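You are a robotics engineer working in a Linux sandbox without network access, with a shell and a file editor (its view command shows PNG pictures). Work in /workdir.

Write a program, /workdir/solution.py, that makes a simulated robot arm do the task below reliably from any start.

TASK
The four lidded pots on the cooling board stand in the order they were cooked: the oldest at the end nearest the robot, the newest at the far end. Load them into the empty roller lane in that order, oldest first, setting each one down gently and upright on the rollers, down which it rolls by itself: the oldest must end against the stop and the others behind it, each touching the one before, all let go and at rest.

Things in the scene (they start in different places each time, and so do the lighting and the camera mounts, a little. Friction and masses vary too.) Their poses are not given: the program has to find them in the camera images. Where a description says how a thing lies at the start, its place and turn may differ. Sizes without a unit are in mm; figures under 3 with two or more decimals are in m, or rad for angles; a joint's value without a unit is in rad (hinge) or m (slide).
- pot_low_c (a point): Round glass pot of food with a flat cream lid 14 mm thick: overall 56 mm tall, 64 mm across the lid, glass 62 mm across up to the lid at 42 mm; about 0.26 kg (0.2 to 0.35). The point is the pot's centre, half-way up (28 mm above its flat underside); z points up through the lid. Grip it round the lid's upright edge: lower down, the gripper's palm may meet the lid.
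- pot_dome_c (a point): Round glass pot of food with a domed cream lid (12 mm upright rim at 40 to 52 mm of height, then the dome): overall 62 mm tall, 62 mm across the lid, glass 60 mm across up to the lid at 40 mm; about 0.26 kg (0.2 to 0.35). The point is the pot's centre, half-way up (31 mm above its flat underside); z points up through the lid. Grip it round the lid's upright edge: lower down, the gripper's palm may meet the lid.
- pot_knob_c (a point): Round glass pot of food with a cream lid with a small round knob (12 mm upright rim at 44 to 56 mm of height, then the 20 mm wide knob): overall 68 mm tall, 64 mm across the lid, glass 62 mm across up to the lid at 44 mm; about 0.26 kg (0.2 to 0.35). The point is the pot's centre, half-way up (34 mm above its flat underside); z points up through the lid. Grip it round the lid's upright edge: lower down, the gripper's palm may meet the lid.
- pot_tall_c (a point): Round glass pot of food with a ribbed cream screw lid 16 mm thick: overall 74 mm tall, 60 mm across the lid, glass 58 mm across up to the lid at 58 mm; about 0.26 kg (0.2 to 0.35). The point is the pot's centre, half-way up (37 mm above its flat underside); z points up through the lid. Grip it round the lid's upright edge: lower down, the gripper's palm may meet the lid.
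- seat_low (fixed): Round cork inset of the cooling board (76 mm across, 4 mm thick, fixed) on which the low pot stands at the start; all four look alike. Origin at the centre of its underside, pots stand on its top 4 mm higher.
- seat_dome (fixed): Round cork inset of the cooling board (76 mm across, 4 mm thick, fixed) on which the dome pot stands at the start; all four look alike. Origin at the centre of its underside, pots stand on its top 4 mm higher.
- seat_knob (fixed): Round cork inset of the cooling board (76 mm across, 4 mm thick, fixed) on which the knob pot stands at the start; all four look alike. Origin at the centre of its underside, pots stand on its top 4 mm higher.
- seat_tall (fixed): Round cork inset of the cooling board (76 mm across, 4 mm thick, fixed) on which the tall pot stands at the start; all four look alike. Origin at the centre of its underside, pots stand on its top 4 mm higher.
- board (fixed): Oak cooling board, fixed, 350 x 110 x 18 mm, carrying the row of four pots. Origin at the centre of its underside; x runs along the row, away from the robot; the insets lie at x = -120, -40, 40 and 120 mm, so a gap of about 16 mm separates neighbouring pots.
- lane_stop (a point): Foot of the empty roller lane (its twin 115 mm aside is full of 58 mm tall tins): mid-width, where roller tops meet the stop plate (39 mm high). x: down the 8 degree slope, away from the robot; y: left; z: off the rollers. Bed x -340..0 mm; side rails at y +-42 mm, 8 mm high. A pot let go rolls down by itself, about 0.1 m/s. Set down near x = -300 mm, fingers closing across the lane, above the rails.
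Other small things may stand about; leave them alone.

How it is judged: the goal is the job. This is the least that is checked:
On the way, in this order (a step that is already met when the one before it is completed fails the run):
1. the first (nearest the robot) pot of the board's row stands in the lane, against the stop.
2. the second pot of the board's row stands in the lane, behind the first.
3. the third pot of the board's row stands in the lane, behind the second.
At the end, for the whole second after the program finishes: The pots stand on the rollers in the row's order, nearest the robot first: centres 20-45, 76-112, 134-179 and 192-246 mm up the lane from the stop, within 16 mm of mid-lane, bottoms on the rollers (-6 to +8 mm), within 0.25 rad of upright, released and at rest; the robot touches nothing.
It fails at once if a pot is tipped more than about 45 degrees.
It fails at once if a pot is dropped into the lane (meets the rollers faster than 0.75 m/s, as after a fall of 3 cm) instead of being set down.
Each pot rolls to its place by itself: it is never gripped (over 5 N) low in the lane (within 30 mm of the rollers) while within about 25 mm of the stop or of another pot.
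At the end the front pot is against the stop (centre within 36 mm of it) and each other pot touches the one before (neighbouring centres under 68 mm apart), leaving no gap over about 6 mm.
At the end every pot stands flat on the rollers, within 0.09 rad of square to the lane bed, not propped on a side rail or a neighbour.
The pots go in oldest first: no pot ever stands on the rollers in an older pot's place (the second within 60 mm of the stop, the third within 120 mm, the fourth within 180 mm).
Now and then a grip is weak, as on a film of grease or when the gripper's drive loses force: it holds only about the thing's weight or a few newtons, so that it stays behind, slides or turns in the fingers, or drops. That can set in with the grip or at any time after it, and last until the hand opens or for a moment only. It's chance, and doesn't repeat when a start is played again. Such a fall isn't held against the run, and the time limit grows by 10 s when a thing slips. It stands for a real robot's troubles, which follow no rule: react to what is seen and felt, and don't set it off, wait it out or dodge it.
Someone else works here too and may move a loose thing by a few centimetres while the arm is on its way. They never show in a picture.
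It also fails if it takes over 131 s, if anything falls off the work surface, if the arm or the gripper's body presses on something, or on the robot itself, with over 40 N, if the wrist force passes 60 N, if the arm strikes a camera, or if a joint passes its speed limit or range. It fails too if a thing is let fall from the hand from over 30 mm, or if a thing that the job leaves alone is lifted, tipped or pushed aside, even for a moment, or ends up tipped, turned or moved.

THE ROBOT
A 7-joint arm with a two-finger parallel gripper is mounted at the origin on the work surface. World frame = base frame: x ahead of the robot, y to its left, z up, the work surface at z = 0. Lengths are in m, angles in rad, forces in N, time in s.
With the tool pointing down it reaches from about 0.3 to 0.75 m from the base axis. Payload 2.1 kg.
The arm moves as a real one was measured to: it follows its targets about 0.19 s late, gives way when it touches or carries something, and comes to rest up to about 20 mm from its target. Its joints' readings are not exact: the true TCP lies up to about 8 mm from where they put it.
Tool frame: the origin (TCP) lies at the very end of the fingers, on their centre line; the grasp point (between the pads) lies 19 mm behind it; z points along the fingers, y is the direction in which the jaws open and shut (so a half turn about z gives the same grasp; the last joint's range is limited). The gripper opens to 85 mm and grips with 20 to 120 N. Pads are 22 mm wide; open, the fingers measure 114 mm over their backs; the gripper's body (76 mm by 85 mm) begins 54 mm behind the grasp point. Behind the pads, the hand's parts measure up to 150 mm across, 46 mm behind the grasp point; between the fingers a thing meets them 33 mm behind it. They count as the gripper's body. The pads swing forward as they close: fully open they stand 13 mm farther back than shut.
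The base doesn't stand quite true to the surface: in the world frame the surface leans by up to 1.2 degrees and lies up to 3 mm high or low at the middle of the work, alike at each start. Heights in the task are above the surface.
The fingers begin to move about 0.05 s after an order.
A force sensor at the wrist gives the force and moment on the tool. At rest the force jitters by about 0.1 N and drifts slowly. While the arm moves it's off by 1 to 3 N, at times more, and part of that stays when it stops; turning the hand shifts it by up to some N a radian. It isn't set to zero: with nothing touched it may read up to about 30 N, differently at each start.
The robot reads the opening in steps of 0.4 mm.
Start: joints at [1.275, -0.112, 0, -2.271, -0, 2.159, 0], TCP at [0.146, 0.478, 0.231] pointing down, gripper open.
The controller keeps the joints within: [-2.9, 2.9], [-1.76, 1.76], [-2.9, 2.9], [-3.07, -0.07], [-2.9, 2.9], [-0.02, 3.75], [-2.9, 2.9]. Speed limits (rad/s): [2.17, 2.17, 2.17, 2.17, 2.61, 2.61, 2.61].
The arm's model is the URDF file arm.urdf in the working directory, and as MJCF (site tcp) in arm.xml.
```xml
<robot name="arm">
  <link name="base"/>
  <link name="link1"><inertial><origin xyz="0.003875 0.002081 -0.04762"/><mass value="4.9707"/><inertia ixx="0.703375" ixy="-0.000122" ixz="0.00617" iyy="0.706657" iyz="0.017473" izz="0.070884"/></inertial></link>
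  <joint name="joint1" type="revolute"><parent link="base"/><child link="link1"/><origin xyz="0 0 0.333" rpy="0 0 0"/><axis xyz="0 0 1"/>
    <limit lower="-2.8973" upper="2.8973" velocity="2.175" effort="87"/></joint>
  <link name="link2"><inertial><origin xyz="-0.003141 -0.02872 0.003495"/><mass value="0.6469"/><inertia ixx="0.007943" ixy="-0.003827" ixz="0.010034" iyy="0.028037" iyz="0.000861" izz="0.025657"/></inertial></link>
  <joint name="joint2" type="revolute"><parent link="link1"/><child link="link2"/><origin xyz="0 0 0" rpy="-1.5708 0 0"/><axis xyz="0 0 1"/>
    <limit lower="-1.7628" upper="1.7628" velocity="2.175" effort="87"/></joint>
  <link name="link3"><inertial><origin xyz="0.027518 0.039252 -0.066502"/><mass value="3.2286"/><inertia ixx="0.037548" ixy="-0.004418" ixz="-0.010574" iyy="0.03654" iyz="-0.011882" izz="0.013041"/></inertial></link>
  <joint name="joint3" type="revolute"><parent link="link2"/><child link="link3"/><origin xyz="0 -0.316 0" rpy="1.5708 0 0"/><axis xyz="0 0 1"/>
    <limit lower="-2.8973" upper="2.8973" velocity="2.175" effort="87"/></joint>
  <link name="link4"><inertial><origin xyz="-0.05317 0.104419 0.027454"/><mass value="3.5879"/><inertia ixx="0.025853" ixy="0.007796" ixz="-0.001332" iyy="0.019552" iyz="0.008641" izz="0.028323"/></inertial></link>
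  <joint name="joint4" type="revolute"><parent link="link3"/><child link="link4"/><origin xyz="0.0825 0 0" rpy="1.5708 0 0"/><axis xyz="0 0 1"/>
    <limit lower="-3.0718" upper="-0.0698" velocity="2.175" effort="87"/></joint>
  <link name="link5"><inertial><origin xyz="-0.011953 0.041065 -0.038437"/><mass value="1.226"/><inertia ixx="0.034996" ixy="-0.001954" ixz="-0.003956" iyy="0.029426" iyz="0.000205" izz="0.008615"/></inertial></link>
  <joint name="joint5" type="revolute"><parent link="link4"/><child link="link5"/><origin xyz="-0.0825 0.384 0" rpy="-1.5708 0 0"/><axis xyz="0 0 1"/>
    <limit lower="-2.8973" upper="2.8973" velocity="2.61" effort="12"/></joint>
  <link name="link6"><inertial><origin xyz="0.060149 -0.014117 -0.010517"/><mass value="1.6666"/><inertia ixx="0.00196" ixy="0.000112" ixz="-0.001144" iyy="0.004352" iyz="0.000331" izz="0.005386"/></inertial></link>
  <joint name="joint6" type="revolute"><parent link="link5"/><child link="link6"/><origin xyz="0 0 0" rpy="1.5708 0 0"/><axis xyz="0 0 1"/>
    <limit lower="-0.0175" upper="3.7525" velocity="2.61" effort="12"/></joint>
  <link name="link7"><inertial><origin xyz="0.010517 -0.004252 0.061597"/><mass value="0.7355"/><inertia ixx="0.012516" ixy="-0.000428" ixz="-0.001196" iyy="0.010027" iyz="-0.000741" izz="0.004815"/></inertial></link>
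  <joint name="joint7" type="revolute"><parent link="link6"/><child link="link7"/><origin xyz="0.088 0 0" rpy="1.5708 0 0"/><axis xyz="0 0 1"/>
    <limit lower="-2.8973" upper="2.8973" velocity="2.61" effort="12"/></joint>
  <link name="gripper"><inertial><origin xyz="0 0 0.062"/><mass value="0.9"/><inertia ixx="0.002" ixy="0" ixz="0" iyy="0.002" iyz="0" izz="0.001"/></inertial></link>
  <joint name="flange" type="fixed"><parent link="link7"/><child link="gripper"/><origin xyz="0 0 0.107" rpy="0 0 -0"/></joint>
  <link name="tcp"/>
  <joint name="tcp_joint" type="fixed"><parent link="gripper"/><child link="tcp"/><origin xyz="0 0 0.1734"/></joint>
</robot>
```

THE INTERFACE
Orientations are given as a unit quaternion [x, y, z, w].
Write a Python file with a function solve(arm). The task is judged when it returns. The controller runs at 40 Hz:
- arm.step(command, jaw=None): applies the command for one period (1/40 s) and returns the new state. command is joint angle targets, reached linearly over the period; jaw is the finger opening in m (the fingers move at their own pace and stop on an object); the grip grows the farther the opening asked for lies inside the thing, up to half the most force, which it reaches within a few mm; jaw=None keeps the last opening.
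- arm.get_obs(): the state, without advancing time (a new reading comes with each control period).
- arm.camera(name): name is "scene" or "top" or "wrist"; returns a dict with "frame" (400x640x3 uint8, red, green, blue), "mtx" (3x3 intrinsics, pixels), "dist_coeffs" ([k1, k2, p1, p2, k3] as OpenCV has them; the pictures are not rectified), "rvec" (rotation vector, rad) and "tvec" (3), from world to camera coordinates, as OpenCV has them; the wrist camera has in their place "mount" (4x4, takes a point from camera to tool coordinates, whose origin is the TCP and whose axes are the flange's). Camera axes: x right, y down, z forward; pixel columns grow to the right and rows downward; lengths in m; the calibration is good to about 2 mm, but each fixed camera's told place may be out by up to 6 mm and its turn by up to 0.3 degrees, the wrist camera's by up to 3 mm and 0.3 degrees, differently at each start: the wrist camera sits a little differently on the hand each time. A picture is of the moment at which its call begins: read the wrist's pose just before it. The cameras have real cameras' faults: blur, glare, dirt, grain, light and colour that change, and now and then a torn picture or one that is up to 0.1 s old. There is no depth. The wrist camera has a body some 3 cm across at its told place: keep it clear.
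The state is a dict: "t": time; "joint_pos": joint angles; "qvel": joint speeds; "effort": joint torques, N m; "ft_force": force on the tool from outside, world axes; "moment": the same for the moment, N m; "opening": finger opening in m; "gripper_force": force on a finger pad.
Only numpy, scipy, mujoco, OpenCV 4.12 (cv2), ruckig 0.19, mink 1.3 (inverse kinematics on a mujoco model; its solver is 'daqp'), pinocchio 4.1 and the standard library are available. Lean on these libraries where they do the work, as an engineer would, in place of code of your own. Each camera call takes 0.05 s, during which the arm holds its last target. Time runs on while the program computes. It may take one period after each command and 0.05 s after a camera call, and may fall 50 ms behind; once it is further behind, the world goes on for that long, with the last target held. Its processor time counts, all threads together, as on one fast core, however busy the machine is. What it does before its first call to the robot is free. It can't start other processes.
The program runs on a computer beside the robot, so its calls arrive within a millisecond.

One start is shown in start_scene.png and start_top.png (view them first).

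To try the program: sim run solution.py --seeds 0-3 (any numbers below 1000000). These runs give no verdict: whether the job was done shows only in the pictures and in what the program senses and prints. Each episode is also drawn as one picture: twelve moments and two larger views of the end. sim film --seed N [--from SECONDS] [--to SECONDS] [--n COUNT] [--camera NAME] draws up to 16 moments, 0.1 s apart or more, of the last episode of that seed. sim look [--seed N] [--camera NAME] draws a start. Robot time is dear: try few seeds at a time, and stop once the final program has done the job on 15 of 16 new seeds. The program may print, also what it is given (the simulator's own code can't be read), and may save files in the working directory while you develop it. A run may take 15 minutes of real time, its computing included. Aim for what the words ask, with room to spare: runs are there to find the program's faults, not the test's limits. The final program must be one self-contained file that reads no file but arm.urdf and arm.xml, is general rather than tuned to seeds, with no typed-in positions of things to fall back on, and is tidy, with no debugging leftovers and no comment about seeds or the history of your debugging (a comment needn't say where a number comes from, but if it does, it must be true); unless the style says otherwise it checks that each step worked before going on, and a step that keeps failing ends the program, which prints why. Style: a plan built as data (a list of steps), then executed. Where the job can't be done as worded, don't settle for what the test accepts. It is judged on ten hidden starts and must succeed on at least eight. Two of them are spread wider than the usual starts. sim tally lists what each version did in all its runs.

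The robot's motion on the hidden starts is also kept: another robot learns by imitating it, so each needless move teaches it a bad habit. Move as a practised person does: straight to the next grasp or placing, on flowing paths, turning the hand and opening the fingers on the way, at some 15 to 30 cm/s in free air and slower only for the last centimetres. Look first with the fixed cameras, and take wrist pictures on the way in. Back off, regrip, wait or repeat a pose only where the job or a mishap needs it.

View /workdir/start_scene.png

View /workdir/start_top.png

```bash
cd /workdir; ls -la; cat arm.xml; sim --help; sim run --help; sim look --help; sim film --help; nproc; python -V
```

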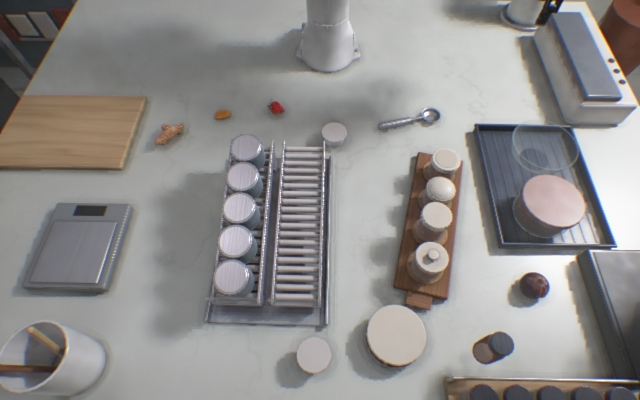

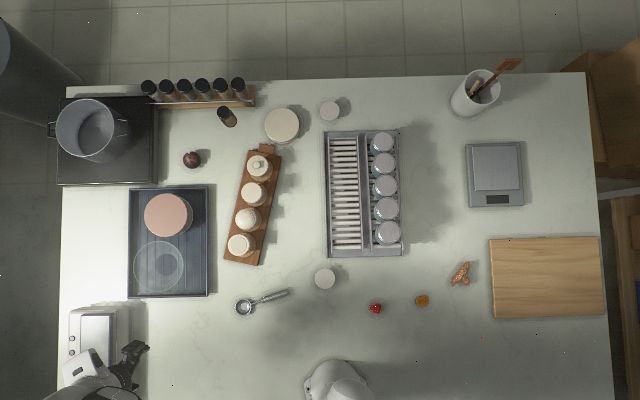

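```text
total 660
drwxr-xr-x  3 agent agent   4096 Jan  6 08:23 .
drwxr-xr-x 23 root  root    4096 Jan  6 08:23 ..
-rw-r--r--  1 agent agent   3563 Jan  1  1970 arm.urdf
-rw-r--r--  1 agent agent   2532 Jan  1  1970 arm.xml
drwxr-xr-x  2 agent agent   4096 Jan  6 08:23 pics
-rw-r--r--  1 agent agent 311371 Jan  1  1970 start_scene.png
-rw-r--r--  1 agent agent 337803 Jan  1  1970 start_top.png
<mujoco model="arm">
  <compiler angle="radian" eulerseq="XYZ"/>
  <worldbody>
    <body name="link1" pos="0 0 0.333" euler="0 0 0">
      <joint name="joint1" axis="0 0 1" range="-2.8973 2.8973" armature="0.14"/>
      <inertial pos="0.003875 0.002081 -0.04762" mass="4.9707" fullinertia="0.703375 0.706657 0.070884 -0.000122 0.00617 0.017473"/>
      <body name="link2" pos="0 0 0" euler="-1.5708 0 0">
        <joint name="joint2" axis="0 0 1" range="-1.7628 1.7628" armature="0.252"/>
        <inertial pos="-0.003141 -0.02872 0.003495" mass="0.6469" fullinertia="0.007943 0.028037 0.025657 -0.003827 0.010034 0.000861"/>
        <body name="link3" pos="0 -0.316 0" euler="1.5708 0 0">
          <joint name="joint3" axis="0 0 1" range="-2.8973 2.8973" armature="0.127"/>
          <inertial pos="0.027518 0.039252 -0.066502" mass="3.2286" fullinertia="0.037548 0.03654 0.013041 -0.004418 -0.010574 -0.011882"/>
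          <body name="link4" pos="0.0825 0 0" euler="1.5708 0 0">
            <joint name="joint4" axis="0 0 1" range="-3.0718 -0.0698" armature="0.0602"/>
            <inertial pos="-0.05317 0.104419 0.027454" mass="3.5879" fullinertia="0.025853 0.019552 0.028323 0.007796 -0.001332 0.008641"/>
            <body name="link5" pos="-0.0825 0.384 0" euler="-1.5708 0 0">
              <joint name="joint5" axis="0 0 1" range="-2.8973 2.8973" armature="0.0346"/>
              <inertial pos="-0.011953 0.041065 -0.038437" mass="1.226" fullinertia="0.034996 0.029426 0.008615 -0.001954 -0.003956 0.000205"/>
              <body name="link6" pos="0 0 0" euler="1.5708 0 0">
                <joint name="joint6" axis="0 0 1" range="-0.0175 3.7525" armature="0.0386"/>
                <inertial pos="0.060149 -0.014117 -0.010517" mass="1.6666" fullinertia="0.00196 0.004352 0.005386 0.000112 -0.001144 0.000331"/>
                <body name="link7" pos="0.088 0 0" euler="1.5708 0 0">
                  <joint name="joint7" axis="0 0 1" range="-2.8973 2.8973" armature="0.025"/>
                  <inertial pos="0.010517 -0.004252 0.061597" mass="0.7355" fullinertia="0.012516 0.010027 0.004815 -0.000428 -0.001196 -0.000741"/>
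                  <body name="gripper" pos="0 0 0.107" euler="0 0 -0">
                    <inertial pos="0 0 0.062" mass="0.9" diaginertia="0.002 0.002 0.001"/>
                    <site name="tcp" pos="0 0 0.1734"/>
                  </body>
                </body>
              </body>
            </body>
          </body>
        </body>
      </body>
    </body>
  </worldbody>
</mujoco>usage: sim [-h] {run,look,film,tally} ...

positional arguments:
  {run,look,film,tally}

options:
  -h, --help            show this help message and exit
usage: sim run [-h] [--seeds SEEDS] [--film] program

positional arguments:
  program

options:
  -h, --help     show this help message and exit
  --seeds SEEDS
  --film
usage: sim look [-h] [--seed SEED] [--camera CAMERA]

options:
  -h, --help       show this help message and exit
  --seed SEED
  --camera CAMERA
usage: sim film [-h] [--seed SEED] [--from START] [--to STOP] [--n N]
                [--camera CAMERA]

options:
  -h, --help       show this help message and exit
  --seed SEED
  --from START
  --to STOP
  --n N
  --camera CAMERA
4
Python 3.13.15
```

```bash
cd /workdir; for s in 0 1 2 3 4 5; do sim look --seed $s; done; sim look --seed 0 --camera wrist; sim look --seed 0 --camera top; ls pics; python -c "import matplotlib, PIL"
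```

```text
picture: /workdir/pics/look_1.png
picture: /workdir/pics/look_2.png
picture: /workdir/pics/look_3.png
picture: /workdir/pics/look_4.png
picture: /workdir/pics/look_5.png
picture: /workdir/pics/look_6.png
picture: /workdir/pics/look_7.png
picture: /workdir/pics/look_8.png
look_1.png
look_2.png
look_3.png
look_4.png
look_5.png
look_6.png
look_7.png
look_8.png
Traceback (most recent call last):
  File "<string>", line 1, in <module>
    import matplotlib, PIL
ModuleNotFoundError: No module named 'matplotlib'
```

```bash
cd /workdir; python -c "
import cv2,numpy as np
im=[cv2.imread(f'pics/look_{i}.png') for i in range(1,9)]
print([i.shape for i in im])
cv2.imwrite('m.png',np.vstack([np.hstack(im[i:i+2]) for i in (0,2,4,6)]))"
```

View /workdir/m.png

```text
[(400, 640, 3), (400, 640, 3), (400, 640, 3), (400, 640, 3), (400, 640, 3), (400, 640, 3), (400, 640, 3), (400, 640, 3)]
```

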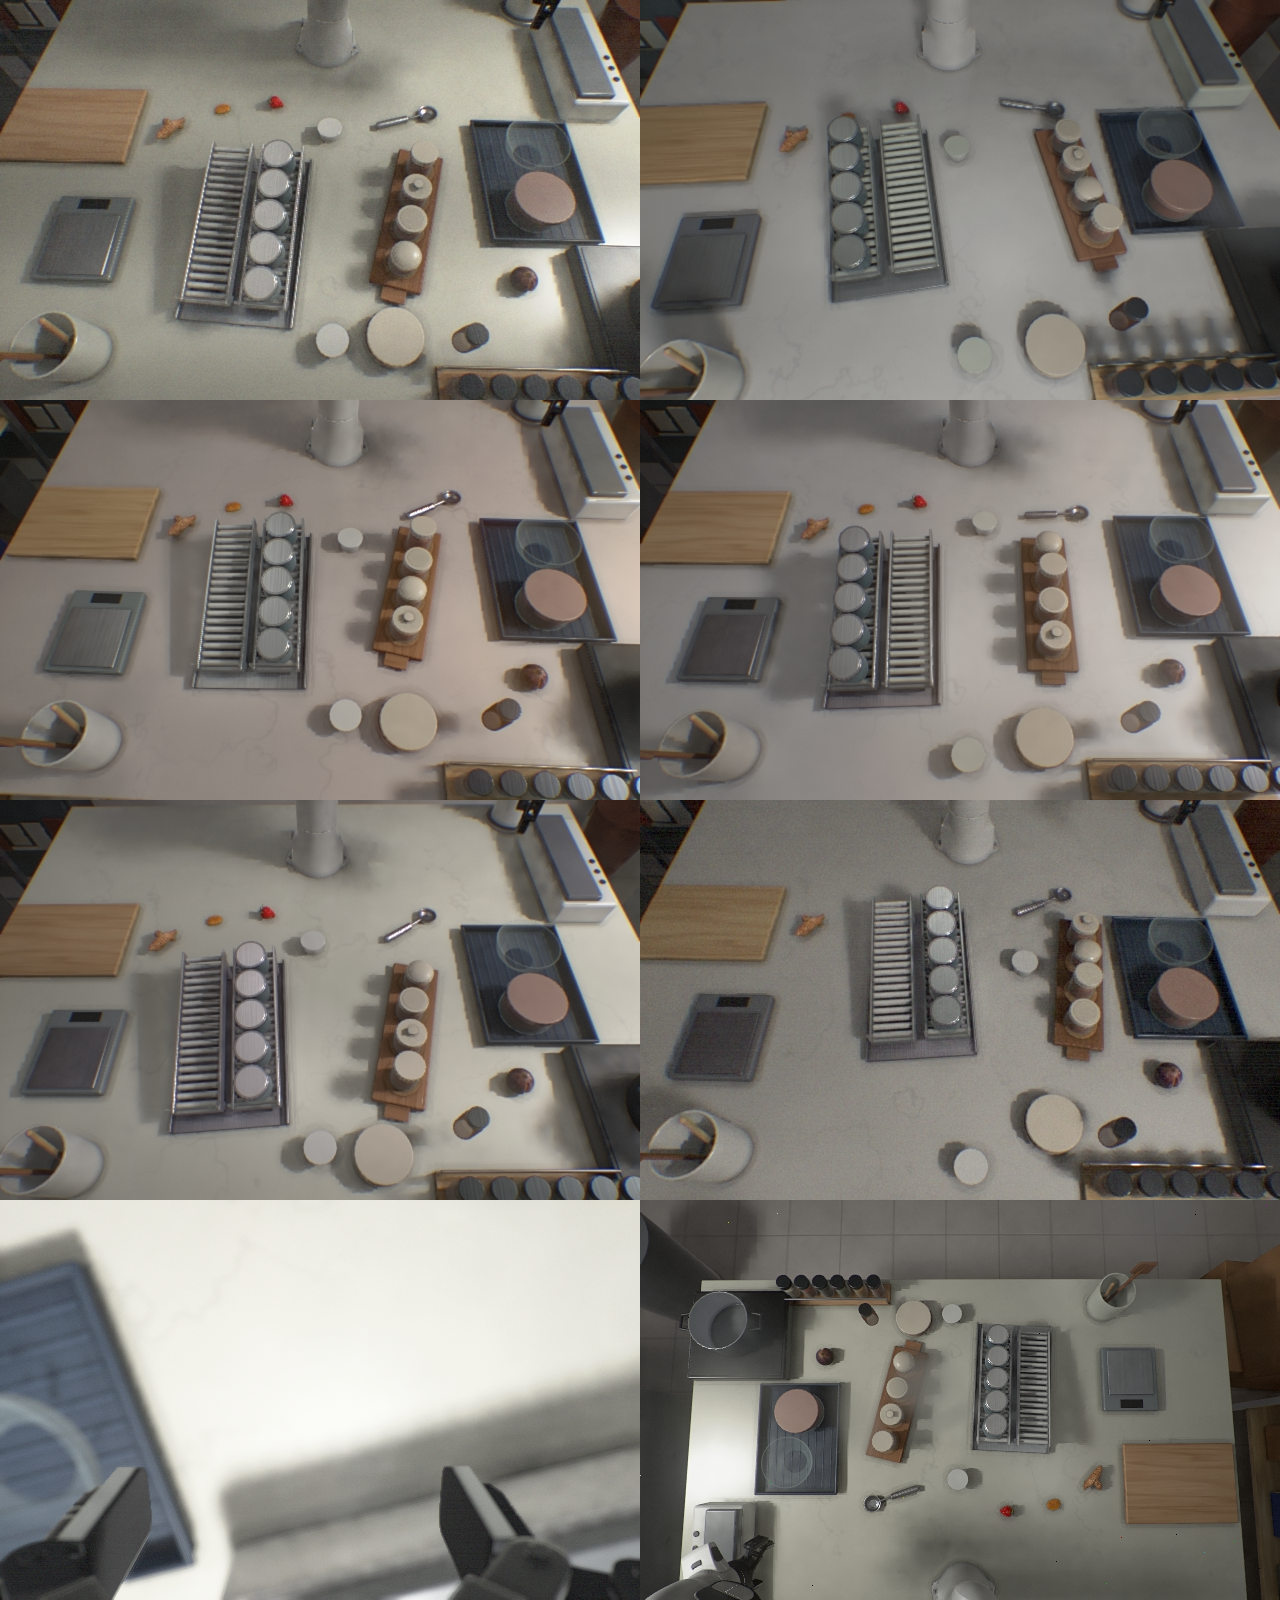

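```bash
cd /workdir; mkdir -p data; cat > cap.py <<'E'
import pickle, time, os, numpy as np
def solve(arm):
    d={'obs':arm.get_obs()}
    for c in ['top','scene','top','scene','top','scene','wrist']:
        d.setdefault(c,[]).append(arm.camera(c))
    n=len([f for f in os.listdir('data') if f.startswith('s')])
    pickle.dump(d,open(f'data/s{time.time_ns()}.pkl','wb'))
    np.set_printoptions(precision=4,suppress=True)
    print(d['obs'])
    for c in ['top','scene','wrist']: print(c,{k:v for k,v in d[c][0].items() if k!='frame'})
E
sim run cap.py --seeds 0-1; ls data pics
```

```text
seed 0: ran (1.65 s)
  peaks (forces smoothed over 0.04 s; joint_speed as a share of its limit): {'wrist_N': 0.03, 'joint_speed': 0.0}
  printed:
    {'t': 0.0, 'joint_pos': array([ 1.275 , -0.1045,  0.    , -2.2703, -0.    ,  2.1593,  0.    ]), 'qvel': array([-0.0028, -0.0009, -0.0019, -0.0001,  0.0016,  0.0045,  0.0003]), 'effort': array([ -0.293 , -27.4928,  -0.4318,  22.8822,   0.5698,   2.5949,
            -0.0504]), 'ft_force': array([  7.8787,  15.3855, -25.7862]), 'moment': array([ 0.4034, -0.4912, -0.1711]), 'gripper_force': 0.0, 'opening': 0.08551099999999999}
    top {'mtx': array([[385.0167,   0.    , 322.5444],
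           [  0.    , 385.1333, 201.2722],
           [  0.    ,   0.    ,   1.    ]]), 'dist_coeffs': array([ 0.0059, -0.0444, -0.0001, -0.0001,  0.03  ]), 'rvec': array([ 2.1518, -2.1693,  0.1015]), 'tvec': array([0.0042, 0.5539, 1.1449])}
    scene {'mtx': array([[391.65,   0.  , 327.07],
           [  0.  , 391.16, 201.83],
           [  0.  ,   0.  ,   1.  ]]), 'dist_coeffs': array([-0.0529,  0.0621,  0.0002,  0.0004, -0.021 ]), 'rvec': array([ 1.9068,  1.9605, -0.4827]), 'tvec': array([-0.0033, -0.443 ,  1.1639])}
    wrist {'mtx': array([[489.59,   0.  , 316.41],
           [  0.  , 489.59, 177.19],
           [  0.  ,   0.  ,   1.  ]]), 'dist_coeffs': array([0., 0., 0., 0., 0.]), 'mount': array([[-0.0003,  0.9585,  0.2853, -0.0719],
           [-1.    , -0.0003,  0.0002, -0.0071],
           [ 0.0003, -0.2853,  0.9585, -0.1429],
           [ 0.    ,  0.    ,  0.    ,  1.    ]])}
seed 1: ran (1.65 s)
  peaks (forces smoothed over 0.04 s; joint_speed as a share of its limit): {'wrist_N': 0.03, 'joint_speed': 0.0}
  printed:
    {'t': 0.0, 'joint_pos': array([ 1.275 , -0.1045,  0.    , -2.2703, -0.    ,  2.1593, -0.    ]), 'qvel': array([-0.0024,  0.0002,  0.0035,  0.0023,  0.002 ,  0.0023,  0.0011]), 'effort': array([ -0.2915, -27.4812,  -0.4262,  22.896 ,   0.5802,   2.5994,
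            -0.0506]), 'ft_force': array([  2.3582, -14.4945,  -6.6446]), 'moment': array([-0.1691,  0.0409, -0.1599]), 'gripper_force': 0.0, 'opening': 0.08551099999999999}
    top {'mtx': array([[385.0167,   0.    , 322.5444],
           [  0.    , 385.1333, 201.2722],
           [  0.    ,   0.    ,   1.    ]]), 'dist_coeffs': array([ 0.0059, -0.0444, -0.0001, -0.0001,  0.03  ]), 'rvec': array([ 2.1308, -2.1764,  0.1064]), 'tvec': array([0.0261, 0.5494, 1.1627])}
    scene {'mtx': array([[391.65,   0.  , 327.07],
           [  0.  , 391.16, 201.83],
           [  0.  ,   0.  ,   1.  ]]), 'dist_coeffs': array([-0.0529,  0.0621,  0.0002,  0.0004, -0.021 ]), 'rvec': array([ 1.9586,  1.867 , -0.48  ]), 'tvec': array([-0.0541, -0.4386,  1.14  ])}
    wrist {'mtx': array([[489.59,   0.  , 316.41],
           [  0.  , 489.59, 177.19],
           [  0.  ,   0.  ,   1.  ]]), 'dist_coeffs': array([0., 0., 0., 0., 0.]), 'mount': array([[-0.0003,  0.9585,  0.2853, -0.0719],
           [-1.    , -0.0003,  0.0002, -0.0071],
           [ 0.0003, -0.2853,  0.9585, -0.1429],
           [ 0.    ,  0.    ,  0.    ,  1.    ]])}
2 run
data:
s1799223914780295785.pkl
s1799223914859802500.pkl

pics:
look_1.png
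look_2.png
look_3.png
look_4.png
look_5.png
look_6.png
look_7.png
look_8.png
```

```bash
cd /workdir; sed -i '/print/d' cap.py; sim run cap.py --seeds 2-23 | tail -3; i=0; for f in $(ls data/s1*.pkl); do mv $f data/f$i.pkl; i=$((i+1)); done
cat > rect.py <<'E'
import cv2,numpy as np,pickle
def rect(c,z,x0=.25,x1=.85,y0=-.35,y1=.45,res=.001,img=None):
    X,Y=np.meshgrid(np.arange(x1,x0,-res),np.arange(y1,y0,-res),indexing='ij')
    P=np.stack([X,Y,X*0+z],-1).reshape(-1,3)
    uv=cv2.projectPoints(P,c['rvec'],c['tvec'],c['mtx'],c['dist_coeffs'])[0].reshape(*X.shape,2).astype('f4')
    return cv2.remap(c['frame'] if img is None else img,uv[...,0],uv[...,1],cv2.INTER_CUBIC)[...,::-1]
if __name__=='__main__':
  rows=[]
  for s in (0,1):
    d=pickle.load(open(f'data/f{s}.pkl','rb'))
    rows.append(np.hstack([rect(d[c][0],.08) for c in ('top','scene')]))
    for c in ('top','scene'):
        R=cv2.Rodrigues(d[c][0]['rvec'])[0];print(-R.T@d[c][0]['tvec'])
  cv2.imwrite('m.png',np.vstack(rows))
  t=[]
  for s in range(24):
    d=pickle.load(open(f'data/f{s}.pkl','rb'))
    t.append(rect(d['top'][0],.05,.2,.9,-.4,.5,.002))
  cv2.imwrite('m2.png',np.vstack([np.hstack(t[i:i+4]) for i in range(0,24,4)]))
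E
python rect.py
```

View /workdir/m.png

View /workdir/m2.png

```text
seed 23: ran (1.65 s)
  peaks (forces smoothed over 0.04 s; joint_speed as a share of its limit): {'wrist_N': 0.03, 'joint_speed': 0.0}
22 run
[ 0.42889976 -0.01470834  1.19727633]
[0.94943812 0.00779496 0.80590542]
[ 0.41154634 -0.00445759  1.21861921]
[ 0.95195411 -0.01303377  0.76719116]
```

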